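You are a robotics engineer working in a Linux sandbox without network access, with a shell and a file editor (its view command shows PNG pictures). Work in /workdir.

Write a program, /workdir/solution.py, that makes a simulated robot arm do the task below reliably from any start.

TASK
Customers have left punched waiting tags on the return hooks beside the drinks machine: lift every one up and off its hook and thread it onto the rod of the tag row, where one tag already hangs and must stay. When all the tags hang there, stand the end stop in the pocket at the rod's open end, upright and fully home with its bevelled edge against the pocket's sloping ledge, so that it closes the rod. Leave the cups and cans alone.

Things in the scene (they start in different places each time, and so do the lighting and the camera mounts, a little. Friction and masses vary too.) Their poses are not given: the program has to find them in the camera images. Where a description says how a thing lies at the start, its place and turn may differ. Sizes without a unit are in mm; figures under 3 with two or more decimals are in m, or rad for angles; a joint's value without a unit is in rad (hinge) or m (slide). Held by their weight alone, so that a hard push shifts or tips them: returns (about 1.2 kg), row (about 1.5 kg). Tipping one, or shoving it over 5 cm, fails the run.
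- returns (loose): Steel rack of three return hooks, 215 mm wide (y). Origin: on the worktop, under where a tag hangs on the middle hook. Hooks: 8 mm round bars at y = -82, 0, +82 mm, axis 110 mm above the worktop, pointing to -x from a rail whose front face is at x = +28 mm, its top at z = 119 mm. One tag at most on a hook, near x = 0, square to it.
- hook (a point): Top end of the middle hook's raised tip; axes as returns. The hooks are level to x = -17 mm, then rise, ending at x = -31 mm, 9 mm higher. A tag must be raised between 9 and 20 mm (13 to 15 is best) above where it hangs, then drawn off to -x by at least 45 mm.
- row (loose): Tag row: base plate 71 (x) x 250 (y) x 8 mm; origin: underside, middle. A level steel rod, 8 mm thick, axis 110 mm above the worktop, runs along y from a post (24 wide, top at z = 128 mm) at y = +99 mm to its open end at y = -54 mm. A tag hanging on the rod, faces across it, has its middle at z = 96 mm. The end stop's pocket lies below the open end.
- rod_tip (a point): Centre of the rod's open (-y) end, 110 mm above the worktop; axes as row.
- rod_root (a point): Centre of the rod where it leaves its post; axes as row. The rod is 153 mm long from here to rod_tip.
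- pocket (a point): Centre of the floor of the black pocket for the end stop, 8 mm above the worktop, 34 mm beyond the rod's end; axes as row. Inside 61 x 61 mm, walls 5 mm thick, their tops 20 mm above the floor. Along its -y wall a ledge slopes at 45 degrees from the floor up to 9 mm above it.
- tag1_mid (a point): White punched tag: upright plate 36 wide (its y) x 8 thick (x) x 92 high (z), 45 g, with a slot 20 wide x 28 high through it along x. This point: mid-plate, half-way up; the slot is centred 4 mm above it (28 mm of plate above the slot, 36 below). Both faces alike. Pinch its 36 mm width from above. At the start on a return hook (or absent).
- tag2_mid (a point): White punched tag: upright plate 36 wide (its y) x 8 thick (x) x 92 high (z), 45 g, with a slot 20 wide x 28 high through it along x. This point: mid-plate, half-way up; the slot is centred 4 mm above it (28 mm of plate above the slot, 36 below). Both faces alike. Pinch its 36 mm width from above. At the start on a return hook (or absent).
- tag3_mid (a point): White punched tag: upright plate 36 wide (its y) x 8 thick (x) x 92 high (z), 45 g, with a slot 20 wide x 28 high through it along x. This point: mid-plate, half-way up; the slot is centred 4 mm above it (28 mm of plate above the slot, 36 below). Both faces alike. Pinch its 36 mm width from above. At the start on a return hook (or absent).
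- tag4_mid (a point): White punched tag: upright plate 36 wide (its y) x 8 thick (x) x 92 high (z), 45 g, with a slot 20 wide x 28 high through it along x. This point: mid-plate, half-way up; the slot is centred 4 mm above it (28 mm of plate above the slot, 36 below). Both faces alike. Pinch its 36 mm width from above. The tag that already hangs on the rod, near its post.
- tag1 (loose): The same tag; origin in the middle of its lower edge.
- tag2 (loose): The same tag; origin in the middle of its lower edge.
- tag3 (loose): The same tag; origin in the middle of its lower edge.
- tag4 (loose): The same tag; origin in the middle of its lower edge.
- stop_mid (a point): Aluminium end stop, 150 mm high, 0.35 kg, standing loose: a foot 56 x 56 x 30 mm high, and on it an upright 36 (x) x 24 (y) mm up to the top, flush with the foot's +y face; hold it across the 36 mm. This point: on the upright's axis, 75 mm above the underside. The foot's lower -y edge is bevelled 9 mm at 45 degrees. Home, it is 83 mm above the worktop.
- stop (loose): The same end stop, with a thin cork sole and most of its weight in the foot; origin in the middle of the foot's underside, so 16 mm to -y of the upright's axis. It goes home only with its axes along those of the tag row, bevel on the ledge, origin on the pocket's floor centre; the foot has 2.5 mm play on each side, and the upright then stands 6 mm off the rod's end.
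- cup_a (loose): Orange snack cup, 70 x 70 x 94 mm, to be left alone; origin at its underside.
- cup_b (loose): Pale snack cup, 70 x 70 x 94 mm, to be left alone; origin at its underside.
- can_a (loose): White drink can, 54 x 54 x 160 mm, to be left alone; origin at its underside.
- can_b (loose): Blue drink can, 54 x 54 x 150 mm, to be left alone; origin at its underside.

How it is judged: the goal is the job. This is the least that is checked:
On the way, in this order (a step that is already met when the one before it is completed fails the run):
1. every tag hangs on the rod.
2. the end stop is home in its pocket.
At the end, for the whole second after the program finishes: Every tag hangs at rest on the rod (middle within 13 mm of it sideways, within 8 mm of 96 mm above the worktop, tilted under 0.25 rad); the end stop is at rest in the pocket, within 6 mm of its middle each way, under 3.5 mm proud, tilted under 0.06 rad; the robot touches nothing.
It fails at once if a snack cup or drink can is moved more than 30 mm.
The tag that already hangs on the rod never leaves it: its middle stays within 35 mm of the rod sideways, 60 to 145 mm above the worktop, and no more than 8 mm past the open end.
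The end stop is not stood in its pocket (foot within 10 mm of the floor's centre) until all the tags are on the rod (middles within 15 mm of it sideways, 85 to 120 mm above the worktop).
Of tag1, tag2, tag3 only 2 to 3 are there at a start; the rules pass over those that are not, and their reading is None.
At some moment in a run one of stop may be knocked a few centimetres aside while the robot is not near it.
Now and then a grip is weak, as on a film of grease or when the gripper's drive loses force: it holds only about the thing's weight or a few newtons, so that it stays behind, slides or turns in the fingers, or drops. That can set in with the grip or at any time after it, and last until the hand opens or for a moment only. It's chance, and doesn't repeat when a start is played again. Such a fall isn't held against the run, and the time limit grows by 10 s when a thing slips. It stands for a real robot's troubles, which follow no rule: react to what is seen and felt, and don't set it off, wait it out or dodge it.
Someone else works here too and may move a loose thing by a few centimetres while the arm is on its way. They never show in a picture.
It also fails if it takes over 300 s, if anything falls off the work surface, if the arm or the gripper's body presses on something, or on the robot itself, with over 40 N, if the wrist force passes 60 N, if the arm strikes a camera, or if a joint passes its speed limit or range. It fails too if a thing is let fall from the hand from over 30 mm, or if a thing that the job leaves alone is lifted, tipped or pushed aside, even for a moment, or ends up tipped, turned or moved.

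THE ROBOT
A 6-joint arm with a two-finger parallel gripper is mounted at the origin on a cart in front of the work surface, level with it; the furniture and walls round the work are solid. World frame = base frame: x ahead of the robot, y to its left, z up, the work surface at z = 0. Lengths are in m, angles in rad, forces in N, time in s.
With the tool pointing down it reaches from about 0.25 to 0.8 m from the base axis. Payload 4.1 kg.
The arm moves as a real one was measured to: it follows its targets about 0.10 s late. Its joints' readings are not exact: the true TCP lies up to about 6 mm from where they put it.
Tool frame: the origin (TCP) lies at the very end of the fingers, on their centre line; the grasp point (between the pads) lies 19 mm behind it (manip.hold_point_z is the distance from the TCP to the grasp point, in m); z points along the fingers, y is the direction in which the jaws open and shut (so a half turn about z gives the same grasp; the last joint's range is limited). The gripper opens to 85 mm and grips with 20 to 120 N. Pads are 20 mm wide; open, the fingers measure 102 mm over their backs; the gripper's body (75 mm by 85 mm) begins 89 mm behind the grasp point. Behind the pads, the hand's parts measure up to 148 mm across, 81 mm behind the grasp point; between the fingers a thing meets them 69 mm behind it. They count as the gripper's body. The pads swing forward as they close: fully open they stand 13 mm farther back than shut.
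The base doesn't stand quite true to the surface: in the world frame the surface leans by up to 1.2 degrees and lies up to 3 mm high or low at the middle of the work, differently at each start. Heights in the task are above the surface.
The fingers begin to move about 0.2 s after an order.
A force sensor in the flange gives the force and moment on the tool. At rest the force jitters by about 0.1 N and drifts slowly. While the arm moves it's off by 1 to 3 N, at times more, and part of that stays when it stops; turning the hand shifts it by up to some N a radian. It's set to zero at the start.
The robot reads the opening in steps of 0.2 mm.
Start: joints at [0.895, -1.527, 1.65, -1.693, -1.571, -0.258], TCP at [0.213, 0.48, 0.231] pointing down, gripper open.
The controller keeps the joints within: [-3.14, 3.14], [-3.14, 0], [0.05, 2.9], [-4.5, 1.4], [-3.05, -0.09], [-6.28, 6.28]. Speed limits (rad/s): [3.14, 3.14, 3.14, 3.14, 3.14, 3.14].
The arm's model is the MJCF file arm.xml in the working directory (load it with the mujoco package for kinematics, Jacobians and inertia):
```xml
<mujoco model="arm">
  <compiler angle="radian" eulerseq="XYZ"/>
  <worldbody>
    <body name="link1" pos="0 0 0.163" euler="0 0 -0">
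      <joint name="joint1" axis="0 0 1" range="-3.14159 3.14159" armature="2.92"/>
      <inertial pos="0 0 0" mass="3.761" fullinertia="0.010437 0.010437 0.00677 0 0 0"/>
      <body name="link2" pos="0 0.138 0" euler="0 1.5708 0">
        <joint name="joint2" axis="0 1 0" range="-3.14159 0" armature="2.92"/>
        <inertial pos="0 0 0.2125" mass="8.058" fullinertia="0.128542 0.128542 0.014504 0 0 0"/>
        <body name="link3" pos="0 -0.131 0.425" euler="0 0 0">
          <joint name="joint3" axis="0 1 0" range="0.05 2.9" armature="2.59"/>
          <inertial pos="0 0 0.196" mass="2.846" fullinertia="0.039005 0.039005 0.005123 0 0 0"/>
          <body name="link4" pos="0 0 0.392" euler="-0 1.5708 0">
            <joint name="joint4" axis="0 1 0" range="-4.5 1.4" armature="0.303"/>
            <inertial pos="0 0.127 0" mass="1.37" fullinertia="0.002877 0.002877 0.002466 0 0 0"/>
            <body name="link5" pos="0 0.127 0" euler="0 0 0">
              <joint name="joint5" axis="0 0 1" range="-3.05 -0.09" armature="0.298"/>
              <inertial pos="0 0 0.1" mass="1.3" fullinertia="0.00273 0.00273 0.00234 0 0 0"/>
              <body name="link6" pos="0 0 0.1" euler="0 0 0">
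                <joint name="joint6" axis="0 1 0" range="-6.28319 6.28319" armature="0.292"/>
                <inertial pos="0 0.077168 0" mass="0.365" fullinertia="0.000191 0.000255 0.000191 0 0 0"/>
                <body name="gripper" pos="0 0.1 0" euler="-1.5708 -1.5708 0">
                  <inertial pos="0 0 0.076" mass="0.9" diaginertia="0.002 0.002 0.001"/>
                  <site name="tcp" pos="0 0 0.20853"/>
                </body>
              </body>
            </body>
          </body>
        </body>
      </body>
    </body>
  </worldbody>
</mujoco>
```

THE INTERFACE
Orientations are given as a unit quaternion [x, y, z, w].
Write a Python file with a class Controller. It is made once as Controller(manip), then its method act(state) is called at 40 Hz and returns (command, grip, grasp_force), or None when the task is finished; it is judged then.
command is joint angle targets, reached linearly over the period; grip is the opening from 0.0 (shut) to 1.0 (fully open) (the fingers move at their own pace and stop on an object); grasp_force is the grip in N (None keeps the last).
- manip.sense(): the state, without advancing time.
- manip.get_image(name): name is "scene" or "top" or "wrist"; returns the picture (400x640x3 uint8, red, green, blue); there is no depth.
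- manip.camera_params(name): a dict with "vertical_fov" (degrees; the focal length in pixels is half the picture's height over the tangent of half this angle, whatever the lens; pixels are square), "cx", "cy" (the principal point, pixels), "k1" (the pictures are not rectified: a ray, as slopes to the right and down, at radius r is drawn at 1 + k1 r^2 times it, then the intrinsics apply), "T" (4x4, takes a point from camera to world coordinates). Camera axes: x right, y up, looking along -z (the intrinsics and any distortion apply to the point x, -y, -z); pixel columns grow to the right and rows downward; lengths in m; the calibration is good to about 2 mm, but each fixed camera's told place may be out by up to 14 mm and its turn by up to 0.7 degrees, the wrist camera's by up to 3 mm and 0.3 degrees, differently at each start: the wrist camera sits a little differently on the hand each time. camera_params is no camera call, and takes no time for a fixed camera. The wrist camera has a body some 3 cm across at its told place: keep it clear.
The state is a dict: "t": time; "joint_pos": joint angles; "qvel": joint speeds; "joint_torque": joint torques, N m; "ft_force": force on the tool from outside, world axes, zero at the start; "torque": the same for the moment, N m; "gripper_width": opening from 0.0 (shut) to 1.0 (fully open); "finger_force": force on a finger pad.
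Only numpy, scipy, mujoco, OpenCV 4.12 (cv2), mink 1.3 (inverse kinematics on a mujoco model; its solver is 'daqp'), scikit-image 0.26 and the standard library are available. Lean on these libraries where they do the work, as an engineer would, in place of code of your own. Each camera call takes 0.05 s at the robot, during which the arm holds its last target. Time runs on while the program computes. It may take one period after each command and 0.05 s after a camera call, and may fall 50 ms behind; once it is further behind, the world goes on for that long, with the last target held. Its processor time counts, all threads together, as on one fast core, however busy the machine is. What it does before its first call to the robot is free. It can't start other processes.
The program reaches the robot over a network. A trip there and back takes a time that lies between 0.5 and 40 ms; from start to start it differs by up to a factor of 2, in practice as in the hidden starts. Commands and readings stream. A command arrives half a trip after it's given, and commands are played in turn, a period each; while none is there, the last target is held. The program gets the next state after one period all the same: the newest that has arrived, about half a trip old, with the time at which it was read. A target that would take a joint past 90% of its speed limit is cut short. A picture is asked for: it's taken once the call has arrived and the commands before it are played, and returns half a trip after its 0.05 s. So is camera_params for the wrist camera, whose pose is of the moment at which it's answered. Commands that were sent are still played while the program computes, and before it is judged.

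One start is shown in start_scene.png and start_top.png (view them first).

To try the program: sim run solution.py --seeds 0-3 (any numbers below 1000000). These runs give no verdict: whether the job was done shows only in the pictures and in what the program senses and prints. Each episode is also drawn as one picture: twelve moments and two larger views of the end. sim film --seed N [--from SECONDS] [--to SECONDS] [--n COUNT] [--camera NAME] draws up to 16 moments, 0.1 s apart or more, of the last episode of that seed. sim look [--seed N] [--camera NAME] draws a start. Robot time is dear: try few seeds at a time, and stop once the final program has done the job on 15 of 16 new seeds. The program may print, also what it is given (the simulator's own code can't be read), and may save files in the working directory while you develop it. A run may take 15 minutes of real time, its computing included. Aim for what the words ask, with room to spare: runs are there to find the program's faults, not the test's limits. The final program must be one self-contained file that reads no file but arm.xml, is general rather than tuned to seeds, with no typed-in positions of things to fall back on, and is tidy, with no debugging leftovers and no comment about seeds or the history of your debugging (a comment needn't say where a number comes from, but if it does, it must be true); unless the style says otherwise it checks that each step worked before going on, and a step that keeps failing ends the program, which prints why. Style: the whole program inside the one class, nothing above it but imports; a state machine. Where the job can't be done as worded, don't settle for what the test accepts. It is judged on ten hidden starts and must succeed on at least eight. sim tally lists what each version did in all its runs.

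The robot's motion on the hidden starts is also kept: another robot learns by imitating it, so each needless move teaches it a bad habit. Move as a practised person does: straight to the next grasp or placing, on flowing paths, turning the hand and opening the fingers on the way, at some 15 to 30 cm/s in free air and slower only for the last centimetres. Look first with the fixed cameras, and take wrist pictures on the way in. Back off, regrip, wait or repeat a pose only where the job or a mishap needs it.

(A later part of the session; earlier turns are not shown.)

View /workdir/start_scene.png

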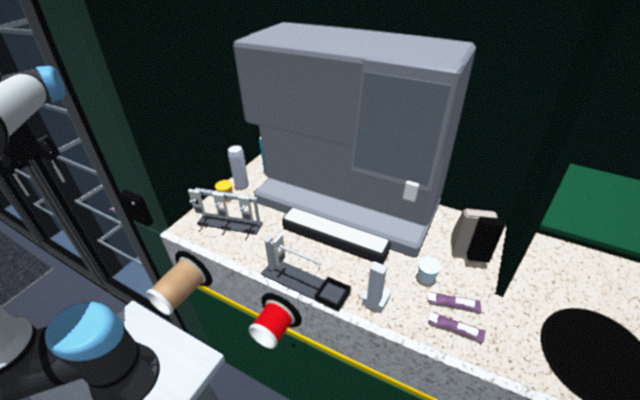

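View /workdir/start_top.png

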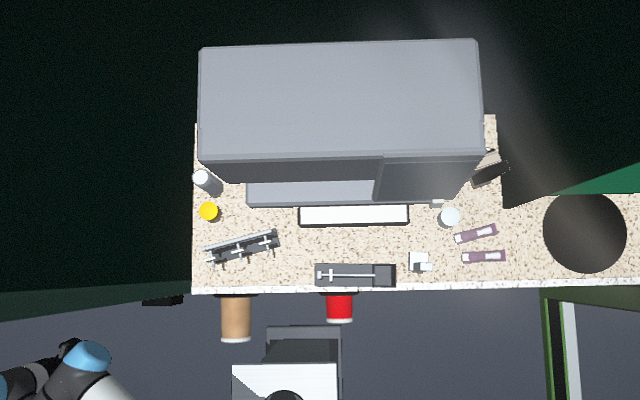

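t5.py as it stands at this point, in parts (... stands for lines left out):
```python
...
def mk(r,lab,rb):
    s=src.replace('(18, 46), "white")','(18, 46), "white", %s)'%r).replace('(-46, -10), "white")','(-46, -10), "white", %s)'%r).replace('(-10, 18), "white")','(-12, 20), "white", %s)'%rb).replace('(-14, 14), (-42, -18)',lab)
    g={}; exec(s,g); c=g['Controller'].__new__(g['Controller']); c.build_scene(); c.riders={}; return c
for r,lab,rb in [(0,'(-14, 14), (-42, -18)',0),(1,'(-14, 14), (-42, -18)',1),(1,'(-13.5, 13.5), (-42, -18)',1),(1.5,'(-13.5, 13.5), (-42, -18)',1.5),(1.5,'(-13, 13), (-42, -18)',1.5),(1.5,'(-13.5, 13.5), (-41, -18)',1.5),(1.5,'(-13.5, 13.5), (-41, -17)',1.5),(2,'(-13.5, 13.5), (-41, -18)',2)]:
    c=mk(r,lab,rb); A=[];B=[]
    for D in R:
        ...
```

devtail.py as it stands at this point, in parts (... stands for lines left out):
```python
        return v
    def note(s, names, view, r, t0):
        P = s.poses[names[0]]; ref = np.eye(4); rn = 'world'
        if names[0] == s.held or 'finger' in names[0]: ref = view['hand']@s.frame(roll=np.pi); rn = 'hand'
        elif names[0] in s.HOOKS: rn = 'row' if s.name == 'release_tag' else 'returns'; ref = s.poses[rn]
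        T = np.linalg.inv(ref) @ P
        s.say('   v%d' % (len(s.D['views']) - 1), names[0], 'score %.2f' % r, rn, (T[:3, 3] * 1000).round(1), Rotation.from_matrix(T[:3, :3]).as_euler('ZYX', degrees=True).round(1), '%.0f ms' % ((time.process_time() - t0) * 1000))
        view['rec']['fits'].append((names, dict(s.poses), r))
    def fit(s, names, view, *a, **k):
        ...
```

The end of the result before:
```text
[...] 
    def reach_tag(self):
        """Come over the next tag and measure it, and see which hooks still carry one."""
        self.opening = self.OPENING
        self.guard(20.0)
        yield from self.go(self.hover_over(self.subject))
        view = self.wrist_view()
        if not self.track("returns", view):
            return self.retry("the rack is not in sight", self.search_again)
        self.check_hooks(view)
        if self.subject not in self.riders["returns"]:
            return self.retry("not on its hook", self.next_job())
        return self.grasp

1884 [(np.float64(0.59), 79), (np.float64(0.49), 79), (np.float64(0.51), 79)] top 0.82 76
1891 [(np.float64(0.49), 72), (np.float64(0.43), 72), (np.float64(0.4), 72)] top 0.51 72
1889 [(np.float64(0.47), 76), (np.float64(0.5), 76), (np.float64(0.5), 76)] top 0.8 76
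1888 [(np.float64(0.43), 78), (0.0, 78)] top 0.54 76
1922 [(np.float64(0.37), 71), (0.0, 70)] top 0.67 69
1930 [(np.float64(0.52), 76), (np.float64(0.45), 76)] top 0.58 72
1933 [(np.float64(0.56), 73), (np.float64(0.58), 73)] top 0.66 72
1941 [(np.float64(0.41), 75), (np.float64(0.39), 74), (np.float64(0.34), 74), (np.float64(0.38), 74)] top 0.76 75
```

```bash
cd /workdir; cat > dropsim.py <<'E'
"""Own rough model: where does a tag come to rest if it leaves the fingers at a random moment of the carry?"""
from show import *
import mujoco, collections
from scipy.spatial.transform import Rotation as R
c=ctl(); sh=c.shapes(); rng=np.random.default_rng(0); cnt=collections.Counter(); far=[]; lean=[]
for n in (1884,1891,1889,1888,1922,1930,1933,1941):
    D=load(n); t=np.array([l[0]['t'] for l in D['log']])
    idx=[i for i,l in enumerate(D['log']) if l[2] in('unhook','bring_tag','thread')]
    for i in rng.choice(idx,40):
        v=[v for v in D['views'] if v['t']>=t[i]-.6 and v['held'] and v['held']!='stop']
        if not v: continue
        v=v[0]; P=v['before']; held=v['held']
        H=c.hand(D['log'][i][0]['joint_pos']); H0=c.hand(D['log'][i-1][0]['joint_pos']); T=H@v['in_hand']; vel=(H-H0)[:3,3]/(t[i]-t[i-1])
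        s=mujoco.MjSpec(); s.option.timestep=.001; z0=(P['row'][2,3]+P['returns'][2,3])/2; mu=rng.uniform(.3,.8)
        s.worldbody.add_geom(type=6,size=[.3,.7,.02],pos=[.66,-.3,z0-.02],friction=[mu,.005,.0001]); s.worldbody.add_geom(type=6,size=[.04,.165,.028],pos=[.60,-.225,z0+.028])
        for name in ['row','returns','stop',held]+[k for k in v['riders']['row']+v['riders']['returns'] if k!=held]:
            Q=T if name==held else P[name].copy()
            if name in('row','returns','stop'): Q=c.frame((*Q[:2,3],z0),np.arctan2(Q[1,0],Q[0,0]))
            b=s.worldbody.add_body(name=name,pos=Q[:3,3],quat=R.from_matrix(Q[:3,:3]).as_quat(scalar_first=True))
            if name==held: b.add_freejoint()
            for ce,half,ax,r,mat,bar in sh[name]:
                if mat!='label': b.add_geom(type=3 if bar else 6,size=[r,half[2]-r,0] if bar else half,pos=ce,quat=R.from_matrix(ax).as_quat(scalar_first=True),density=2000,friction=[mu,.005,.0001],solref=[.005,1])
        m=s.compile(); d=mujoco.MjData(m); d.qvel[:3]=vel; d.qvel[3:]=rng.normal(0,.4,3); mujoco.mj_step(m,d,1500); mujoco.mj_kinematics(m,d)
        p=d.body(held).xpos; X=d.body(held).xmat.reshape(3,3); z=p[2]-z0
        if z<-.01: k='floor'
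        elif z>.085 and X[2,2]>.9: k='hanging'
        elif z>.085: k='on top'
        elif abs(X[2,0])>.97: k='flat' if z<.007 else 'flat raised'
        elif abs(X[2,1])>.8: k='on edge'
        elif X[2,2]>.97: k='upright'
        else: k='lean top up' if X[2,2]>0 else 'lean top down'; lean.append([np.degrees(np.arcsin(X[2,2])),np.degrees(np.arcsin(X[2,1])),z*1000])
        cnt[k]+=1
        if k not in('floor','hanging'): far.append(np.linalg.norm((p-T[:3,3]-vel*.15)[:2]))
print(cnt,np.percentile(far,[50,90,99])); print(np.round(sorted(lean)).astype(int).tolist())
E
python3 dropsim.py
```

```text
Counter({'hanging': 95, 'upright': 89, 'lean top down': 50, 'floor': 34, 'flat': 17, 'flat raised': 16, 'on edge': 9, 'lean top up': 9}) [0.02 0.06 0.1 ]
[[-90, 0, 46], [-42, -4, 24], [-35, 10, 33], [-35, 0, 29], [-34, -5, 27], [-33, 6, 31], [-32, -1, 28], [-29, 0, 26], [-29, -4, 30], [-28, 0, 25], [-27, -4, 29], [-27, 0, 24], [-27, 0, 24], [-26, 0, 24], [-25, 19, 29], [-25, -6, 11], [-24, 1, 23], [-23, 0, 22], [-23, 0, 30], [-23, -1, 30], [-23, 0, 29], [-22, 0, 29], [-22, -1, 29], [-22, 0, 29], [-21, -26, 28], [-21, -1, 29], [-21, -2, 29], [-21, 0, 28], [-21, 1, 28], [-20, 0, 28], [-20, 0, 28], [-20, 0, 27], [-20, 0, 27], [-19, 0, 27], [-19, 0, 27], [-19, 0, 27], [-19, 0, 27], [-19, 0, 27], [-19, -6, 32], [-19, 0, 27], [-19, -5, 28], [-19, -3, 27], [-18, -1, 27], [-18, 1, 27], [-18, -3, 27], [-18, -1, 27], [-18, -6, 28], [-10, 27, 22], [-9, 45, 23], [-7, 12, 7], [0, -48, 16], [18, 5, 28], [20, 0, 28], [21, 0, 28], [21, 0, 20], [23, 5, 24], [25, 0, 31], [25, -1, 32], [56, -34, 56]]
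```

```bash
cd /workdir; python3 - <<'E'
from show import *
c=ctl()
for n,t0 in ((1884,28.0),(1891,12.1),(1933,8.1),(1941,23.9),(1922,9.2),(1930,14.6)):
    D=load(n); S=D['views'][2]['before']['stop'][:3,3]
    L=[(l[0]['t'],c.hand(l[0]['joint_pos'])[:3,3],l[2]) for l in D['log']]
    t,p,name=min(L,key=lambda l:abs(l[0]-t0)); 
    print(n,name,p*1000,S*1000,'dist origin %.0f mid %.0f xy %.0f'%(1000*np.linalg.norm(p-S),1000*np.linalg.norm(p-S-[0,0,.075]),1000*np.linalg.norm((p-S)[:2])),'closest before %.0f'%(1000*min(np.linalg.norm(l[1]-S) for l in L if l[0]<t0-.1)))
E
```

```text
1884 reach_stop [ 464.84 -350.51  173.44] [ 473.15 -426.19   -0.12] dist origin 190 mid 125 xy 76 closest before 198
1891 grasp [ 440.88 -172.67  140.48] [ 492.29 -446.74   -0.05] dist origin 312 mid 286 xy 279 closest before 319
1933 bring_tag [ 445.13 -349.82  154.35] [ 422.5  -477.62   -0.01] dist origin 202 mid 152 xy 130 closest before 218
1941 reach_stop [ 444.61 -392.06  175.12] [ 443.83 -462.59   -0.03] dist origin 189 mid 122 xy 71 closest before 205
1922 bring_tag [ 439.24 -343.37  210.47] [ 469.39 -481.21   -0.03] dist origin 253 mid 196 xy 141 closest before 255
1930 bring_tag [466.1   19.07 211.46] [ 484.73 -400.67    0.01] dist origin 470 mid 442 xy 420 closest before 232
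```

```bash
cd /workdir; cp solution.py v1.py; python3 - <<'E'
s=open('solution.py').read()
def cut(a,b,new):
    global s
    i=s.index(a); j=s.index(b,i); s=s[:i]+new+s[j:]
def rep(a,b):
    global s
    assert a in s,a; s=s.replace(a,b)

cut('    """Moves the waiting','    # ---------------------------------------------------------------- motion','''    """Moves the waiting tags from the return hooks to the rod, then closes the rod with the end stop.

    A state machine. Each state is a generator that yields once per control period and returns the
    next state; `act` also switches state when the grip weakens or is lost, or the hand bumps into
    something. Things are found by fitting their outlines to the pictures: the top camera gives the
    layout and the wrist camera the final poses. Poses are 4x4 matrices in the world frame. A tag's
    origin is its middle, and its -x face is the one that goes towards the rod's post.
    """

    PERIOD = 0.025
    EXPOSURE = 0.05
    FAST, NEAR, CREEP = 0.28, 0.13, 0.011
    ACCELERATION = 1.1
    FULL_OPENING, OPENING, NARROW_OPENING = 0.085, 0.058, 0.050
    WIDTH = 0.036
    SQUEEZE = 30.0
    MAX_SETBACKS = 4

    # Furniture: the hand passes the side wall's corner at y = WALL_CLEAR and keeps short of the machine.
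    WALL_CLEAR = 0.23
    MACHINE_FRONT = 0.58

    HOOKS = {"left tag": 0.082, "middle tag": 0.0, "right tag": -0.082}
    HANG, HOOK_LIFT, SLOT_LIFT = 0.096, 0.0145, 0.009
    ROD_PLACES = (0.038, 0.013, -0.012)
    ROD_TIP = -0.054
    POCKET, POCKET_DEPTH = (0.0, -0.088, 0.008), 0.020
    MAX_HAND_LEAN, MAX_TAG_LEAN = np.radians(60), np.radians(32)

    # Log brightness of a material's top face against the worktop's, and its warmth, log(R*R / (G*B)).
    TONES = {"worktop": (0.0, 0.26), "plate": (-0.65, -0.10), "black": (-1.6, -0.03), "steel": (-0.05, -0.03),
             "white": (0.1, 0.04), "label": (-0.5, -0.03), "finger": (-0.5, 0.0), "linkage": (np.nan, np.nan)}
    TONE_SCALE = np.array([0.5, 0.15])

    # How far a fit may stray: standard deviations along and about the thing's own x, y and z.
    ON_PLAN = (0.01, 0.01, 0.001, 0.002, 0.002, 0.1)
    STANDING = (0.01, 0.01, 0.005, 0.01, 0.01, 0.05)
    SETTLED = (0.004, 0.004, 0.002, 0.005, 0.005, 0.02)
    HANGING = (0.004, 0.003, 0.001, 0.03, 0.03, 0.06)
    LOOSE = (0.006, 0.006, 0.006, 0.12, 0.12, 0.12)
    TAG_IN_HAND = (0.003, 0.002, 0.005, 0.01, 0.06, 0.04)
    STOP_IN_HAND = (0.002, 0.003, 0.004, 0.02, 0.008, 0.02)
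    GOOD_FIT, FAIR_FIT = 0.38, 0.29

    def __init__(self, manip):
        self.manip = manip
        self.arm = mink.Configuration(mujoco.MjModel.from_xml_path("arm.xml"))
        self.arm_data = mujoco.MjData(self.arm.model)
        self.tcp_task = mink.FrameTask("tcp", "site", position_cost=1.0, orientation_cost=0.3)
        self.build_scene()
        self.poses, self.riders = {}, {"returns": [], "row": []}
        self.subject = self.held = self.in_hand = None
        self.threaded, self.setbacks, self.layout_is_rough = [], {}, True
        self.cameras = {name: manip.camera_params(name) for name in ("top", "scene", "wrist")}
        self.state = manip.sense()
        self.arm.update(self.state["joint_pos"])
        self.mount = np.linalg.inv(self.hand()) @ self.cameras["wrist"]["T"]
        self.goal, self.strokes = self.coordinates(self.hand()), []
        self.opening, self.firm = self.FULL_OPENING, False
        self.force = np.array(self.state["ft_force"])
        self.guard(None)
        self.enter(self.survey)

    # ---------------------------------------------------------------- the state machine

    def act(self, state):
        self.state = state
        self.force = 0.5 * (self.force + state["ft_force"])
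        was_firm, self.firm = self.firm, state["finger_force"] > 0.7 * self.SQUEEZE
        if self.held and self.width() < self.WIDTH - 0.008:
            self.enter(self.lost_hold)
        elif self.force_limit and np.linalg.norm(self.push()) > self.force_limit:
            self.enter(self.bumped)
        elif self.held and self.on_slip and was_firm and not self.firm:
            self.enter(self.on_slip)
        while True:
            try:
                next(self.routine)
                return self.joint_targets(), self.opening / self.FULL_OPENING, self.SQUEEZE
            except StopIteration as finished:
                if finished.value is None:
                    return None
                self.enter(finished.value)

    def enter(self, state):
        self.routine = state()

    def guard(self, limit, resume=None, on_slip=None):
        """From now on a change in wrist force above `limit` is a bump; work goes on at `resume` after a mishap."""
        self.force_limit, self.force_zero, self.resume, self.on_slip = limit, self.force, resume, on_slip

    def retry(self, reason, state):
        """The state to go on with after a setback, or None, which ends the program, if it keeps recurring."""
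        reason = f"{self.subject or 'survey'}: {reason}"
        self.setbacks[reason] = self.setbacks.get(reason, 0) + 1
        if self.setbacks[reason] > self.MAX_SETBACKS:
            print(f"Giving up after {self.setbacks[reason]} times, {reason}")
            return None
        print(f"{self.state['t']:.1f} s, {reason}")
        return state

    def next_job(self):
        waiting = [tag for tag in self.HOOKS if tag in self.riders["returns"]]
        self.subject = waiting[0] if waiting else "stop"
        return self.reach_tag if waiting else self.reach_stop

    # ---------------------------------------------------------------- states: the tags

    def survey(self):
        """Find everything with the fixed cameras and the wrist camera's true seat on the hand, and set off."""
        yield
        top = self.fixed_view("top")
        if not self.find_layout(top):
            return self.retry("the row, the rack and the stop were not all found", self.survey)
        self.subject = self.first_tag([top, self.fixed_view("scene")])
        self.calibrate_mount(self.wrist_view())
        past_wall = self.coordinates(self.hover_over(self.subject))
        past_wall[:3] = self.goal[0], min(self.goal[1], self.WALL_CLEAR), self.goal[2]
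        self.opening = self.OPENING
        yield from self.go(self.pose_of(past_wall), lead=0.4)
        return self.reach_tag

    def reach_tag(self):
        """Come over the next tag and measure it, and see which hooks still carry one."""
        self.opening = self.OPENING
        self.guard(20.0, self.let_go)
        yield from self.go(self.hover_over(self.subject), lead=0.03)
        view = self.wrist_view()
        rough = self.poses["returns"]
        if not self.track("returns", view):
            return self.retry("the rack is not in sight", self.survey_again)
        if self.layout_is_rough:
            for name in ("row", "stop"):
                self.shift([name], self.poses["returns"] @ np.linalg.inv(rough) @ self.poses[name])
            self.layout_is_rough = False
        self.check_hooks(view)
        return self.grasp if self.subject in self.riders["returns"] else self.next_job()

    def grasp(self):
        """Line up with the tag or the stop, come down round it and close."""
        self.guard(10.0, self.let_go)
        yield from self.go(self.hover_over(self.subject), lead=0.2)
        yield from self.go(self.grasp_pose(self.subject), self.NEAR, lead=0.12)
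        if not (yield from self.take_hold()):
            return self.retry("the fingers did not close on it", self.let_go)
        return self.lift_stop if self.subject == "stop" else self.unhook

    def unhook(self):
        """Raise the tag over the hook's tip, see that it came along, and draw it off."""
        self.guard(None)
        along = self.held_in("returns")[0, 3]
        raised = self.on_hook(self.held, along, self.HOOK_LIFT)
        for _ in range(3):
            yield from self.carry(raised, self.NEAR)
            yield from self.wait(0.05)
            seen = self.check_hold(self.wrist_view())
            secure = seen and self.firm and self.in_hand[2, 3] < 0.024
            if not secure or abs(self.held_in("returns")[2, 3] - self.HANG - self.HOOK_LIFT) < 0.003:
                break
        else:
            secure = False
        if not secure and self.held_in("returns")[0, 3] > -0.020:
            if seen:
                yield from self.carry(self.on_hook(self.held, along, 0.003), self.NEAR)
            self.riders["returns"].append(self.held)
            return self.retry("it is slipping on the hook", self.let_go)
        self.guard(5.0, self.unhook, self.slipping)
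        yield from self.carry(self.on_hook(self.held, min(along, -0.050), self.HOOK_LIFT), 0.16, lead=0.12)
        return self.bring_tag

    def bring_tag(self):
        """Carry the tag over everything to the rod's open end, and measure the row on the way down."""
        self.guard(20.0, self.bring_tag)
        yield from self.rise(0.215, lead=0.45)
        yield from self.carry(self.offered(self.ROD_TIP - 0.024, 0.115), lead=0.08)
        view = self.wrist_view()
        if not self.track("row", view):
            return self.retry("the row is not in sight", self.survey_again)
        if not self.check_hold(view):
            return self.retry("it cannot be made out in the fingers", self.bring_tag)
        self.guard(10.0, self.bring_tag)
        yield from self.carry(self.offered(self.ROD_TIP - 0.024, 0.115), lead=0.25)
        yield from self.carry(self.offered(self.ROD_TIP - 0.020, self.SLOT_LIFT), 0.22)
        return self.thread

    def thread(self):
        """Line the slot up with the rod, slide the tag along it and lower it onto it."""
        yield from self.wait(0.025)
        view = self.wrist_view()
        if not (self.track("row", view, close=True) and self.check_hold(view)):
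            return self.retry("the slot and the rod cannot be made out", self.thread)
        place = self.ROD_PLACES[len(self.threaded)]
        along = (self.held_in("row") @ [0, 0, 0.004, 1])[1]
        self.guard(5.0, self.thread, self.slipping)
        yield from self.carry(self.offered(along, self.SLOT_LIFT), self.NEAR, lead=0.15)
        yield from self.carry(self.offered(place, self.SLOT_LIFT), self.NEAR, lead=0.2)
        yield from self.carry(self.offered(place, 0.003), self.NEAR, lead=0.1)
        return self.release_tag

    def release_tag(self):
        """Open, see that the tag hangs on the rod, and rise clear of it."""
        leaning = abs(self.goal[4]) > 0.35
        yield from self.open_fingers()
        if not leaning and self.hangs_on_rod(self.wrist_view(), self.ROD_PLACES[len(self.threaded)], 0.012):
            yield from self.rise(0.172, lead=0.25)
            return self.next_job()
        return self.find_tag

    # ---------------------------------------------------------------- states: the end stop

    def reach_stop(self):
        """Come over the stop and measure it."""
        self.opening = self.OPENING
        self.guard(20.0, self.let_go)
        hover = self.hover_over("stop")
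        yield from self.go(hover, lead=0.03)
        view = self.wrist_view()
        if not self.track("stop", view):
            return self.retry("it is not in sight", self.survey_again)
        if self.stop_is_home():
            return self.finish
        moved = np.linalg.inv(hover) @ self.hover_over("stop")
        if np.linalg.norm(moved[:3, 3]) > 0.06 or moved[0, 0] < np.cos(0.8):
            return self.retry("it has been moved", self.reach_stop)
        return self.grasp

    def lift_stop(self):
        """Lift the stop off the worktop and see that it came along."""
        standing, grasped = self.poses["stop"], self.in_hand
        self.guard(25.0, self.let_go)
        yield from self.carry(standing @ self.frame((0, 0, 0.030)), 0.2, lead=0.03)
        seen = self.check_hold(self.wrist_view())
        if seen and self.firm and np.linalg.norm((self.in_hand - grasped)[:3, 3]) < 0.012:
            return self.bring_stop
        yield from self.carry(standing @ self.frame((0, 0, 0.004)), self.NEAR if seen else 2 * self.CREEP)
        return self.retry("it slipped as it was lifted", self.let_go)

    def bring_stop(self):
        """Carry the stop, as high as the things on the way ask, to just over the pocket."""
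        self.guard(12.0, self.bring_stop, self.stop_slipping)
        height = self.clear_height()
        lifted = self.pose_of(self.goal) @ self.in_hand
        lifted[2, 3] = self.worktop_height(lifted) + height
        yield from self.carry(lifted, lead=0.4)
        if height > 0.1:
            yield from self.carry(self.in_pocket(height, 0.012), lead=0.08)
            view = self.wrist_view()
            if not self.track("row", view):
                return self.retry("the row is not in sight", self.survey_again)
            self.check_hold(view)
            yield from self.carry(self.in_pocket(height, 0.005), lead=0.25)
        yield from self.carry(self.in_pocket(self.POCKET_DEPTH + 0.018, 0.002))
        return self.seat_stop

    def seat_stop(self):
        """Line the foot up with the pocket and lower it, creeping past the rim and onto the floor."""
        yield from self.wait(0.075)
        view = self.wrist_view()
        if not (self.track("row", view, close=True) and self.check_hold(view)):
            return self.retry("the foot and the pocket cannot be made out", self.seat_stop)
        sole = self.held_in("row")[2, 3] - self.POCKET[2]
        self.guard(20.0, self.seat_stop, self.slipping)
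        rim = self.POCKET_DEPTH
        for height, speed in ((rim + 0.004, 0.06), (rim - 0.003, self.CREEP), (0.004, 0.035), (-0.006, self.CREEP)):
            if height < sole and (yield from self.touch(self.in_pocket(height, 0.0005) @ np.linalg.inv(self.in_hand), speed, 5.0)):
                break
        if self.held_in("row")[2, 3] - self.POCKET[2] < 0.007:
            return self.release_stop
        self.guard(None)
        yield from self.carry(self.in_pocket(rim + 0.010, 0.002), self.NEAR)
        return self.retry("it caught on the pocket", self.seat_stop)

    def release_stop(self):
        """Open and see that the stop is home."""
        yield from self.open_fingers()
        view = self.wrist_view()
        self.fit(["row"], view, self.SETTLED)
        if self.fit(["stop"], view, self.STANDING) > self.FAIR_FIT and self.stop_is_home():
            return self.finish
        return self.retry("it is not home", self.let_go)

    def finish(self):
        yield from self.rise(0.185)
        print(f"Done at {self.state['t']:.1f} s: {len(self.threaded)} tags threaded and the stop is home.")

    # ---------------------------------------------------------------- states: mishaps

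    def bumped(self):
        """Stop, and give way a little to the force."""
        resume, away = self.resume, self.frame(0.005 * self.unit(self.push()))
        self.guard(None)
        self.halt()
        yield from self.go(away @ self.hand(), self.NEAR)
        yield from self.wait(0.2)
        return self.retry("it bumped into something", resume)

    def slipping(self):
        """The grip weakened in a close fit: stop there, and go on from a fresh look."""
        resume = self.resume
        self.guard(None)
        self.halt()
        yield from self.wait(0.25)
        self.check_hold(self.wrist_view())
        return self.retry("the grip weakened", resume)

    def stop_slipping(self):
        """The grip on the stop weakened on the way: see how far it slid, so as to carry it that much higher."""
        self.brake()
        yield from self.travel()
        self.check_hold(self.wrist_view())
        return self.retry("the grip weakened", self.bring_stop)

    def let_go(self):
        """Open and back off upwards, to look and grasp afresh."""
        yield from self.open_fingers()
        yield from self.rise(0.165, lead=0.1)
        return self.reach_stop if self.subject == "stop" else self.reach_tag

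    def lost_hold(self):
        """The fingers have shut on nothing: note where the thing should have come down."""
        fallen = self.hand() @ self.in_hand
        self.held, self.opening = None, self.OPENING
        self.guard(None)
        self.brake()
        yield from self.travel()
        if self.subject != "stop":
            self.poses[self.subject] = fallen
            return self.retry("it fell from the fingers", self.find_tag)
        self.poses["stop"] = self.frame((*fallen[:2, 3], self.worktop_height(fallen)), np.arctan2(fallen[1, 0], fallen[0, 0]))
        return self.retry("it fell from the fingers", self.let_go)

    def survey_again(self):
        """Draw back out of the top camera's sight of the worktop and find the layout afresh."""
        resume = self.resume
        yield from self.rise(0.26, lead=0.2)
        yield from self.go(self.frame((0.28, min(self.goal[1], 0.15), self.goal[2]), *self.goal[3:]))
        if not self.find_layout(self.fixed_view("top")):
            return self.retry("the row, the rack and the stop were not all found", self.survey_again)
        return resume

    def find_tag(self):
        """Look down on where the tag left the fingers: it may hang on the rod or its hook, or lie somewhere."""
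        tag, last = self.subject, self.poses[self.subject]
        self.opening = self.OPENING
        self.guard(20.0, self.find_tag)
        yield from self.rise(0.19, lead=0.2)
        turn = 0.5 * (self.setbacks.get(f"{tag}: it cannot be found", 0) % 3)
        spot = (np.clip(last[0, 3] + 0.04, 0.40, self.MACHINE_FRONT - 0.09), min(last[1, 3], 0.18), self.worktop_height(last) + 0.19)
        yield from self.go(self.frame(spot, np.pi - turn, roll=np.pi))
        yield from self.wait(0.15)
        view = self.wrist_view()
        for name in ("row", "returns", "stop"):
            if np.linalg.norm(self.poses[name][:2, 3] - spot[:2]) < 0.22:
                self.track(name, view)
        nearest = self.ROD_PLACES[len(self.threaded)]
        if self.hangs_on_rod(view, (nearest + self.ROD_TIP) / 2 + 0.006, (nearest - self.ROD_TIP) / 2 + 0.004):
            return self.next_job()
        self.check_hooks(view)
        if tag in self.riders["returns"]:
            return self.reach_tag
        if self.locate_fallen(view, last):
            return self.pick_up
        self.poses[tag] = last
        return self.retry("it cannot be found", self.find_tag)

    def pick_up(self):
        """Pinch a fallen tag across its width, feeling for whatever it lies on."""
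        tag = self.subject
        self.opening = self.NARROW_OPENING
        self.guard(10.0, self.find_tag)
        for distance in (0.10, 0.05):
            target = self.fallen_grasp()
            if target is None:
                return self.retry("there is no room to grasp it", self.find_tag)
            above = target @ self.frame((0, 0, -distance))
            if distance > 0.05:
                yield from self.go(self.frame((0, 0, max(self.goal[2] - above[2, 3], 0))) @ above, lead=0.2)
            yield from self.go(above, self.NEAR)
            yield from self.wait(0.1)
            seen = self.poses[tag]
            if self.locate([tag], self.wrist_view(), [seen], (0.008, 0.008, 0.008), [0], 0.002, self.LOOSE) < self.FAIR_FIT:
                self.poses[tag] = seen
        target = target @ self.frame((np.linalg.inv(target) @ self.poses[tag] - np.linalg.inv(target) @ seen)[:3, 3])
        yield from self.go(target @ self.frame((0, 0, -0.04)), self.NEAR, lead=0.1)
        yield from self.go(target @ self.frame((0, 0, -0.003)), 0.06)
        self.guard(None)
        if (yield from self.touch(target @ self.frame((0, 0, 0.016)), self.CREEP, 3.0)):
            yield from self.go(self.hand() @ self.frame((0, 0, -0.0018)), self.NEAR)
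        if not (yield from self.take_hold()):
            yield from self.open_fingers()
            return self.retry("the fingers did not close on it", self.find_tag)
        self.guard(20.0, self.bring_tag)
        yield from self.go(self.hand() @ self.frame((0, 0, -0.06)), self.NEAR)
        self.check_hold(self.wrist_view())
        return self.bring_tag if self.lean(self.in_hand) < self.MAX_HAND_LEAN + self.MAX_TAG_LEAN else self.lay_down

    def lay_down(self):
        """Put a tag that cannot be threaded as it is held flat on a free spot, to take it again from there."""
        flat = self.free_spot()
        if flat is None:
            print(f"Giving up, {self.subject}: there is no room to lay it down")
            return None
        self.guard(12.0, self.lay_down)
        yield from self.rise(0.21, lead=0.2)
        yield from self.carry(self.frame((0, 0, 0.19)) @ flat, lead=0.1)
        yield from self.carry(self.frame((0, 0, 0.02)) @ flat, self.NEAR)
        self.guard(None)
        yield from self.touch(flat @ np.linalg.inv(self.in_hand), self.CREEP, 3.0)
        yield from self.open_fingers()
        return self.retry("laid down to be taken again", self.find_tag)

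    # ---------------------------------------------------------------- places for the hand and the things

    def grasp_pose(self, name):
        """The hand across a thing's 36 mm width, with the camera over the hooks' tips or clear of the machine."""
        if name != "stop":
            upright = self.poses["returns"].copy()
            upright[:3, 3] = self.poses[name][:3, 3]
            return upright @ self.frame((0, 0, 0.004), np.pi, roll=np.pi)
        pose = self.poses["stop"] @ self.frame((0, 0.016, 0.104), np.pi / 2, roll=np.pi)
        if pose[0, 0] > 0 and pose[0, 3] + 0.13 * pose[0, 0] > self.MACHINE_FRONT - 0.02:
            return pose @ self.frame(yaw=np.pi)
        return pose

    def hover_over(self, name):
        return self.grasp_pose(name) @ self.frame((0, 0, -0.058))

    def on_hook(self, tag, along=0.0, lift=0.0):
        return self.poses["returns"] @ self.frame((along, self.HOOKS[tag], self.HANG + lift))

    def on_rod(self, along, lift=0.0):
        return self.poses["row"] @ self.frame((0, along, self.HANG + lift), -np.pi / 2)

    def in_pocket(self, height, back):
        return self.poses["row"] @ self.frame(np.add(self.POCKET, (0, -back, height)))

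    def held_in(self, name):
        """The held thing's pose in another thing's axes, once the hand has reached its goal."""
        return np.linalg.inv(self.poses[name]) @ self.pose_of(self.goal) @ self.in_hand

    def worktop_height(self, pose):
        """The height of the worktop under a pose, taking it as the plane that the row stands on."""
        normal, origin = self.poses["row"][:3, 2], self.poses["row"][:3, 3]
        return origin[2] - normal[:2] @ (pose[:2, 3] - origin[:2]) / normal[2]

    @staticmethod
    def lean(in_hand):
        """How far the hand leans from a held tag's top towards its +x face."""
        return np.arctan2(-in_hand[2, 0], -in_hand[2, 2])

    def offered(self, along, lift):
        """The held tag at the rod: upright, or tilted about its slot as far as the hand cannot lean."""
        lean = self.lean(self.in_hand)
        tilt = lean - np.clip(lean, -0.4, self.MAX_HAND_LEAN)
        slot = self.frame((0, 0, 0.004))
        lift += 0.7 * abs(tilt) * max(self.SLOT_LIFT - lift, 0) + 0.001 * abs(np.sign(tilt))
        return self.on_rod(along, lift) @ slot @ self.frame(pitch=-tilt) @ np.linalg.inv(slot)

    def stop_is_home(self):
        error = np.linalg.inv(self.in_pocket(0, 0)) @ self.poses["stop"]
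        return np.abs(error[:2, 3]).max() < 0.005 and abs(error[2, 3]) < 0.006 and np.trace(error[:3, :3]) > 1 + 2 * np.cos(0.1)

    def clear_height(self):
        """How high the stop's sole must be to pass, turning as it may, straight from where it is to the pocket."""
        path = np.linspace((self.pose_of(self.goal) @ self.in_hand)[:3, 3], self.in_pocket(0, 0.012)[:3, 3], 40)
        rack, row = ((path - self.poses[name][:3, 3]) @ self.poses[name][:3, :3] for name in ("returns", "row"))
        if ((abs(row[:, 0]) < 0.08) & (abs(row[:, 1] - 0.04) < 0.115)).any():
            return 0.165
        if ((abs(rack[:, 0] - 0.005) < 0.10) & (abs(rack[:, 1]) < 0.165)).any():
            return 0.142
        return 0.050

    def fallen_grasp(self):
        """The best hand pose with room round it that pinches a fallen tag, fingertips at its upper face; or None."""
        options = []
        for flip, side, lean, along in itertools.product((0, np.pi), (0, np.pi), np.radians(np.arange(0, 141, 10)), (0.028, 0.014, 0, -0.016, -0.03)):
            tag = self.poses[self.subject] @ self.frame(yaw=flip)
            hand = tag @ self.frame((0, 0, along), pitch=lean) @ self.frame(yaw=np.pi + side, roll=np.pi) @ self.frame((0, 0, -0.004))
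            tilt = np.arccos(np.clip(-hand[2, 2], -1, 1))
            if tilt < np.radians(36):
                cost = lean + 0.5 * tilt + 0.2 * side + 10 * (0.028 - along) + 3 * (lean > self.MAX_HAND_LEAN + self.MAX_TAG_LEAN - 0.03)
                options.append((cost, tag, hand))
        for _, tag, hand in sorted(options, key=lambda option: option[0]):
            if self.has_room(hand):
                self.poses[self.subject] = tag
                return hand
        return None

    def free_spot(self):
        """The nearest place for the held tag to lie flat with room for the hand and its own length; or None."""
        here = self.hand()[:3, 3]
        spots = [np.array([x, y, 0]) for x in np.arange(0.42, self.MACHINE_FRONT - 0.05, 0.02) for y in here[1] + np.arange(-0.4, 0.41, 0.02)]
        for spot in sorted(spots, key=lambda spot: np.linalg.norm(spot - here)):
            spot[2] = self.worktop_height(self.frame(spot)) + 0.003
            for yaw in np.arange(4) * np.pi / 2:
                flat = self.frame(spot, yaw, pitch=-np.pi / 2)
                stations = (flat @ self.frame((0.002, 0, along)) @ self.frame(pitch=-np.pi / 2) for along in (-0.05, -0.025, 0, 0.025, 0.05))
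                if all(self.has_room(hand) for hand in stations) and self.has_room(self.frame((0, 0, 0.01)) @ flat @ np.linalg.inv(self.in_hand)):
                    return flat
        return None

    def has_room(self, hand):
        """Whether the hand, narrowly open, clears the furniture and the other things at a pose and on the way to it."""
        fixtures = [geom for name in self.poses if name not in (self.subject, *self.HAND_PARTS) for geom in self.geoms[name]]
        for back in (0.0, 0.04, 0.10):
            pose = hand @ self.frame((0, 0, -back))
            corners = np.array(list(itertools.product((-0.04, 0.1), (-0.065, 0.065), (-0.11, -0.33)))) @ pose[:3, :3].T + pose[:3, 3]
            if corners[:, 0].max() > self.MACHINE_FRONT + 0.02 or corners[:, 1].max() > self.WALL_CLEAR + 0.06 or pose[0, 3] > self.MACHINE_FRONT - 0.03:
                return False
            self.pose_hand(pose, self.NARROW_OPENING)
            self.update_scene()
            for part, other in itertools.product((geom for name in self.HAND_PARTS for geom in self.geoms[name]), fixtures):
                if mujoco.mj_geomDistance(self.scene, self.scene_data, part, other, 0.01, None) < 0.0015:
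                    return False
        return True

''')
rep('''    HOOKS = {''','''    HAND_PARTS = ("left finger", "right finger", "palm")
    HOOKS = {''')
cut('    def guard(self, limit):','    def push(self)','')
rep("(yaw + 1.2) % (2 * np.pi) - 1.2","(yaw + 1.25) % (2 * np.pi) - 1.25")
rep('''    def time_left(self):''','''    def brake(self):
        """Cut the strokes short so that the hand slows smoothly to rest."""
        for stroke in self.strokes:
            span = np.clip(stroke["time"], self.PERIOD, stroke["span"])
            self.goal = self.goal - stroke["change"] * (1 - span / stroke["span"])
            stroke.update(change=stroke["change"] * span / stroke["span"], span=span)

    def time_left(self):''')
cut('    def rise(self','    # ---------------------------------------------------------------- finding things','''    def rise(self, height, lead=0.0):
        """Go straight up until the fingertips are at least this high over the worktop."""
        pose = self.pose_of(self.goal)
        pose[2, 3] = max(pose[2, 3], self.worktop_height(pose) + height)
        yield from self.go(pose, lead=lead)

    def touch(self, pose, speed, force):
        """Move towards a pose; stop and return true on meeting an upward force."""
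        self.move(pose, speed)
        while self.time_left() > 0.03:
            yield
            if self.push()[2] > force:
                self.halt()
                return True
        return False

    def take_hold(self):
        """Close on the subject; true if the fingers stop at its width."""
        self.guard(None)
        self.opening, widths = 0.0, []
        while len(widths) < 60:
            yield
            widths.append(self.width())
            if len(widths) > 3 and widths[0] - widths[-1] > 0.004 and widths[-3] - widths[-1] < 0.0005:
                break
        if abs(widths[-1] - self.WIDTH) > 0.004:
            return False
        self.held, self.in_hand = self.subject, np.linalg.inv(self.pose_of(self.goal)) @ self.poses[self.subject]
        self.riders["returns"] = [tag for tag in self.riders["returns"] if tag != self.held]
        return True

    def open_fingers(self):
        if self.held:
            self.poses[self.held] = self.pose_of(self.goal) @ self.in_hand
        self.held, self.opening = None, self.OPENING
        self.guard(None)
        for _ in range(60):
            yield
            if self.width() > self.OPENING - 0.007:
                break

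''')
cut('    def find_layout(','    def calibrate_mount','''    def find_layout(self, top):
        """Find the row, the rack and, unless it is in the hand, the stop in the top picture."""
        self.layout_is_rough = True
        plates = self.islands(top, (0.064, 0.225), np.arange(-np.pi / 2, np.pi / 2, np.pi / 24), dark=True)
        plates += [plate @ self.frame(yaw=np.pi) for plate in plates]
        scores = [self.locate([name], top, [plate @ self.frame((-middle, 0, 0)) for plate in plates], (0.012, 0.024, 0),
                              (-0.05, 0, 0.05), 0.004, self.ON_PLAN, tries=4)
                  for name, middle in (("row", 0.0), ("returns", 0.021))]
        if self.held != "stop":
            feet = self.islands(top, (0.06, 0.06), (0, np.pi / 4), dark=False, avoid=("row", "returns"))
            scores.append(self.locate(["stop"], top, feet, (0.024, 0.024, 0), np.arange(0, 2 * np.pi, np.pi / 8), 0.004, self.ON_PLAN, tries=4))
        return min(scores) > self.GOOD_FIT

    def first_tag(self, views):
        """Hang a tag on the rod and on every hook in the model, and choose the first one to fetch.

        At most one hook is empty, so the middle one has a tag if the left one looks the least likely to.
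        """
        self.poses.update({tag: self.on_hook(tag) for tag in self.HOOKS}, **{"hanging tag": self.on_rod(0.074)})
        self.riders = {"row": ["hanging tag"], "returns": list(self.HOOKS)}
        rack, scores = self.poses["returns"], np.zeros(len(self.HOOKS))
        for view in views:
            self.locate(["returns"], view, [rack], (0.04, 0.04, 0), [0], 0.004, self.STANDING, tries=1)
            scores += [self.locate([tag], view, [self.on_hook(tag)], (0.008, 0, 0), [0], 0.002, self.HANGING) for tag in self.HOOKS]
        self.poses.update({tag: self.on_hook(tag) for tag in self.HOOKS})
        self.shift(["returns"], rack)
        return "middle tag" if scores.argmin() == 0 and scores[0] < 0.85 else "left tag"

    def check_hooks(self, view):
        """Measure the tag on each hook that is in sight, and strike off the hooks that are empty."""
        for tag in self.HOOKS:
            if tag in self.threaded:
                continue
            known, self.poses[tag] = self.poses.get(tag), self.on_hook(tag)
            if tag == self.subject or len(self.outline([tag], view)[0]) > 50:
                present = self.locate([tag], view, [self.on_hook(tag)], (0.016, 0.004, 0), [0], 0.002, self.HANGING) > self.FAIR_FIT
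                self.riders["returns"] = [other for other in self.riders["returns"] if other != tag] + [tag] * int(present)
            elif known is not None:
                self.poses[tag] = known
            if tag not in self.riders["returns"]:
                del self.poses[tag]

    def hangs_on_rod(self, view, along, reach):
        """Whether the subject hangs on the rod within `reach` of a place; if so it counts as threaded."""
        tag, last = self.subject, self.poses[self.subject]
        starts = [self.on_rod(along + shift) for shift in np.arange(-reach, reach + 0.001, 0.012)]
        if self.locate([tag], view, starts, (0.006, 0.004, 0), [0], 0.002, self.HANGING) > self.FAIR_FIT:
            across, along, height = (np.linalg.inv(self.poses["row"]) @ self.poses[tag])[:3, 3]
            if abs(across) < 0.009 and along > self.ROD_TIP and abs(height - self.HANG) < 0.006:
                self.threaded.append(tag)
                self.riders["row"].append(tag)
                return True
        self.poses[tag] = last
        return False

    def locate_fallen(self, view, last):
        """Search round where a tag fell for it standing, lying or leaning either way up."""
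        starts = []
        for pitch, dx, dy in itertools.product(np.radians((0, 45, 68, 90, 112, 135)), *[(-0.07, 0, 0.07)] * 2):
            height = self.worktop_height(last) + 0.003 + 0.046 * abs(np.cos(pitch)) + 0.004 * np.sin(pitch)
            starts += [self.frame((last[0, 3] + dx, last[1, 3] + dy, height), yaw, -pitch)
                       for yaw in np.arange(0, 2 * np.pi if pitch else np.pi, np.pi / 12)]
        return self.locate([self.subject], view, starts, (0.035, 0.035, 0), [0], 0.005, self.LOOSE, tries=24, level=True) > self.GOOD_FIT

    def track(self, name, view, close=False):
        """Find a standing thing near where it was last seen, or else farther off; false if it is not there."""
        last = self.poses[name]
        if close and self.locate([name], view, [last], (0.006, 0.045, 0), [0], 0.003, self.SETTLED) > self.GOOD_FIT:
            return True
        turn, all_round = (0.12, 26) if name == "stop" else (0.04, 10)
        for reach, turns in ((0.048, 1), (0.09, all_round)):
            if self.locate([name], view, [last], (reach, reach, 0), turn * np.arange(-turns, turns + 1), 0.004, self.STANDING, tries=3) > self.GOOD_FIT:
                return True
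        self.shift([name], last)
        return False

    def check_hold(self, view):
        """Measure how the held thing sits in the fingers, in case it slid or turned; false if it cannot be made out."""
        name, expected = self.held, self.poses[self.held]
        freedom = self.STOP_IN_HAND if name == "stop" else self.TAG_IN_HAND
        score = self.fit([name], view, freedom)
        if score < self.GOOD_FIT:
            starts = [view["hand"] @ self.frame((0, 0, slide - 0.015), pitch=turn) @ self.frame((0, 0, 0.015)) @ self.in_hand
                      for slide in np.arange(-0.008, 0.04, 0.004) for turn in np.arange(-0.6, 0.61, 0.1)]
            reach = (0, 0.006, 0) if name == "stop" else (0.006, 0, 0)
            score = self.locate([name], view, starts, reach, [0], 0.002, freedom, tries=6)
        if score < self.FAIR_FIT:
            self.poses[name] = expected
            return False
        self.in_hand = np.linalg.inv(view["hand"]) @ self.poses[name]
        return True

''')
rep('''    def fixed_view(self):
        return self.make_view(self.manip.get_image("top"), self.cameras["top"], self.cameras["top"]["T"])''','''    def fixed_view(self, name):
        return self.make_view(self.manip.get_image(name), self.cameras[name], self.cameras[name]["T"])''')
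cut('        drawn_back = 0.057','        if self.held:\n            self.poses[self.held] = hand @','        self.pose_hand(hand, self.width())\n')
rep('''    def shift(self, names, pose):''','''    def pose_hand(self, hand, width):
        """Put the model's hand at a pose; its fingers swing back on their links as they open."""
        drawn_back = 0.057 * (0.995 - np.sqrt(1 - (width / 0.114 - 0.1) ** 2))
        self.poses["palm"] = hand
        for name, side in (("left finger", -1), ("right finger", 1)):
            self.poses[name] = hand @ self.frame((0, side * width / 2, -drawn_back))

    def shift(self, names, pose):''')
cut('    def cast(self','        rays, shape','''    def update_scene(self):
        """Pose the MuJoCo model; things without a pose are parked far overhead."""
        data = self.scene_data
        data.mocap_pos[:] = 0, 0, 50
        for name, pose in self.poses.items():
            index = self.scene.body(name).mocapid[0]
            data.mocap_pos[index] = pose[:3, 3]
            mujoco.mju_mat2Quat(data.mocap_quat[index], pose[:3, :3].ravel())
        mujoco.mj_kinematics(self.scene, data)
        mujoco.mj_comPos(self.scene, data)

    def cast(self, eye, targets):
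        """What the model shows from an eye towards each target: the geom (-1 for none), its distance and its tone."""
        self.update_scene()
''')
rep("mujoco.mj_multiRay(self.scene, data, eye.copy(), rays, None, True, -1, geom, distance, facing, len(geom), 10.0)",
    "unseen = self.scene.body(\"palm\").id\n            mujoco.mj_multiRay(self.scene, self.scene_data, eye.copy(), rays, None, True, unseen, geom, distance, facing, len(geom), 10.0)")
rep('''        return shapes
''','''        shapes["palm"] = [box((-38, 38), (-43, 43), (-210, -108), "linkage"), box((38, 100), (-37, 0), (-210, -170), "linkage")]
        return shapes
''')
rep('''(18, 46), "white")''','''(18, 46), "white", 1.75)'''); rep('''(-46, -10), "white")''','''(-46, -10), "white", 1.75)'''); rep('''(-10, 18), "white")''','''(-12, 20), "white", 1.75)'''); rep("(-14, 14), (-42, -18)","(-13, 13), (-42, -18)")
rep('"first tag"','"hanging tag"')
rep('''spec, tones, self.edges = mujoco.MjSpec(), [], {}''','''spec, tones, self.edges, self.geoms = mujoco.MjSpec(), [], {}, {}''')
rep('''            self.edges[name] = np.array(samples)''','''            self.edges[name], self.geoms[name] = np.array(samples), range(len(tones) - len(parts), len(tones))''')
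rep("        return support[rows, best].mean()","        return support[rows, best].sum() / max(len(points), 40)")
cut('    def search(self','        self.shift(names, start)','''    def search(self, names, view, start, reach, step, level):
        """The score and pose of the best shift of an outline on a grid, along the thing's axes or else the world's."""
''')
rep("shifts = np.stack(grid, -1).reshape(-1, 2) @ start[:3, :2].T","shifts = np.stack(grid, -1).reshape(-1, 3) @ (np.eye(3) if level else start[:3, :3].T)")
rep('''expected)).mean(1)''','''expected)).sum(1) / max(len(points), 40)''')
rep("freedom, tries=3):","freedom, tries=1, level=False):"); rep("reach, step) for start in starts","reach, step, level) for start in starts")
rep("v[::1 + len(v) // 130]","v[::1 + len(v) // 130]")
open('solution.py','w').write(s)
d=open('devtail.py').read()
d=d.replace("ref = view['hand']@","ref = view['hand']@").replace("rn = 'row' if s.name == 'release_tag' else 'returns'; ref = s.poses[rn]","rn = 'row' if s.name in ('release_tag','find_tag','pick_up') else 'returns'; ref = s.poses[rn]").replace("(T[:3, 3] * 1000).round(1), Rotation.from_matrix(T[:3, :3]).as_euler('ZYX', degrees=True).round(1)","'[%.1f %.1f %.1f]' % tuple(T[:3, 3] * 1000), '[%.1f %.1f %.1f]' % tuple(Rotation.from_matrix(T[:3, :3]).as_euler('ZYX', degrees=True))")
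open('devtail.py','w').write(d)
E
cat > t8.py <<'E'
"""In-hand capture range: start the fit from a wrong in-hand pose on recorded pictures."""
from show import *
import time
c=ctl(); rng=np.random.default_rng(1); res=[]
for n in (1884,1891,1889,1888,1922,1930,1933,1941):
    for k,v in enumerate(load(n)['views']):
        if not v['held'] or not v['fits']: continue
        w=view(c,v); P={('hanging tag' if a=='first tag' else a):b for a,b in v['fits'][-1][1].items()}; c.held=v['held']; H=w['hand']
        c.poses=dict(P); c.in_hand=np.linalg.inv(H)@P[c.held]; c.check_hold(w); ref=c.in_hand; s0=c.fit([c.held],w,c.TAG_IN_HAND,(3,))
        for slide,turn in ((.004,0),(.008,0),(.014,0),(.022,0),(.006,.15),(.01,-.3)):
            c.in_hand=c.frame((0,0,-slide))@c.frame((0,0,-.015),pitch=turn)@c.frame((0,0,.015))@ref; c.poses=dict(P); c.poses[c.held]=H@c.in_hand
            t=time.time(); ok=c.check_hold(w); e=np.linalg.norm((c.in_hand-ref)[:3,3])*1000
            res.append((c.held=='stop',slide,turn,ok,e,time.time()-t,s0))
            if e>3: print(n,k,v['state'],slide,turn,ok,round(e,1),round(s0,2),round(c.fit([c.held],w,c.TAG_IN_HAND,(3,)),2))
r=np.array(res); print(len(r),(r[:,4]>3).mean(),r[:,5].max(),r[r[:,0]==0,6].min(),r[r[:,0]==1,6].min())
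E
python3 t8.py | tail -70
```

```text
1891 13 unhook 0.008 0 True 3.0 0.45 0.45
1891 16 bring_tag 0.008 0 True 3.2 0.51 0.53
1891 17 thread 0.008 0 True 24.4 0.52 0.46
1891 20 lift_stop 0.008 0 True 3.7 0.51 0.49
1891 20 lift_stop 0.014 0 True 4.9 0.51 0.48
1891 20 lift_stop 0.006 0.15 True 3.2 0.51 0.51
1891 22 seat_stop 0.008 0 True 4.8 0.5 0.44
1891 22 seat_stop 0.014 0 True 10.2 0.5 0.42
1891 22 seat_stop 0.006 0.15 True 3.9 0.5 0.49
1889 18 lift_stop 0.014 0 True 3.5 0.57 0.55
1889 19 bring_stop 0.008 0 True 3.4 0.54 0.5
1889 19 bring_stop 0.006 0.15 True 4.6 0.54 0.49
1889 20 seat_stop 0.014 0 True 10.8 0.61 0.47
1889 20 seat_stop 0.022 0 True 21.3 0.61 0.41
1889 20 seat_stop 0.006 0.15 True 18.5 0.61 0.39
1888 4 bring_tag 0.008 0 True 5.3 0.61 0.43
1888 4 bring_tag 0.014 0 True 8.0 0.61 0.43
1888 8 unhook 0.014 0 True 9.5 0.62 0.41
1888 9 bring_tag 0.014 0 True 7.4 0.6 0.46
1888 13 lift_stop 0.014 0 True 8.2 0.69 0.59
1888 13 lift_stop 0.022 0 True 18.0 0.69 0.41
1888 14 bring_stop 0.008 0 True 3.4 0.64 0.61
1888 14 bring_stop 0.014 0 True 13.6 0.64 0.39
1888 14 bring_stop 0.022 0 True 22.4 0.64 0.41
1888 15 seat_stop 0.008 0 True 4.0 0.66 0.59
1888 15 seat_stop 0.014 0 True 11.2 0.66 0.54
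1888 15 seat_stop 0.022 0 True 21.8 0.66 0.52
1888 15 seat_stop 0.006 0.15 True 18.6 0.66 0.45
1922 4 unhook 0.006 0.15 True 3.2 0.6 0.64
1922 5 bring_tag 0.008 0 True 7.0 0.62 0.42
1922 10 bring_tag 0.006 0.15 True 3.1 0.54 0.52
1922 15 lift_stop 0.008 0 True 6.2 0.6 0.56
1922 15 lift_stop 0.014 0 True 7.9 0.6 0.56
1922 15 lift_stop 0.022 0 True 13.5 0.6 0.49
1922 16 bring_stop 0.014 0 True 3.6 0.53 0.51
1922 17 seat_stop 0.014 0 True 4.7 0.53 0.49
1922 17 seat_stop 0.022 0 True 12.4 0.53 0.39
1930 3 unhook 0.006 0.15 True 3.5 0.53 0.42
1930 4 bring_tag 0.008 0 True 6.3 0.6 0.39
1930 5 thread 0.008 0 True 6.6 0.57 0.38
1930 10 thread 0.008 0 True 6.3 0.56 0.39
1930 14 lift_stop 0.014 0 True 4.3 0.57 0.52
1930 14 lift_stop 0.006 0.15 True 4.4 0.57 0.5
1930 15 bring_stop 0.008 0 True 3.7 0.54 0.49
1930 15 bring_stop 0.014 0 True 6.3 0.54 0.49
1930 16 seat_stop 0.008 0 True 5.6 0.58 0.52
1930 16 seat_stop 0.014 0 True 12.5 0.58 0.44
1930 16 seat_stop 0.022 0 True 20.0 0.58 0.38
1930 16 seat_stop 0.006 0.15 True 4.7 0.58 0.57
1933 10 unhook 0.014 0 True 8.1 0.58 0.41
1933 11 bring_tag 0.008 0 True 3.1 0.51 0.51
1933 12 thread 0.008 0 True 4.1 0.59 0.44
1933 15 lift_stop 0.014 0 True 9.1 0.66 0.54
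1933 16 bring_stop 0.008 0 True 5.1 0.64 0.58
1933 16 bring_stop 0.014 0 True 9.3 0.64 0.51
1933 16 bring_stop 0.022 0 True 21.4 0.64 0.43
1933 16 bring_stop 0.006 0.15 True 16.8 0.64 0.39
1933 17 seat_stop 0.008 0 True 3.2 0.69 0.62
1933 17 seat_stop 0.014 0 True 10.5 0.69 0.51
1933 17 seat_stop 0.022 0 True 23.0 0.69 0.45
1933 17 seat_stop 0.006 0.15 True 18.8 0.69 0.43
1941 3 unhook 0.006 0.15 True 3.5 0.52 0.5
1941 12 thread 0.008 0 True 3.1 0.45 0.45
1941 17 lift_stop 0.006 0.15 True 4.7 0.44 0.44
1941 18 bring_stop 0.008 0 True 6.7 0.54 0.43
1941 18 bring_stop 0.014 0 True 9.0 0.54 0.42
1941 18 bring_stop 0.006 0.15 True 4.6 0.54 0.53
1941 19 seat_stop 0.014 0 True 10.3 0.56 0.4
1941 19 seat_stop 0.006 0.15 True 4.6 0.56 0.54
522 0.16091954022988506 0.24677371978759766 0.44756548049306105 0.4335673408528612
```

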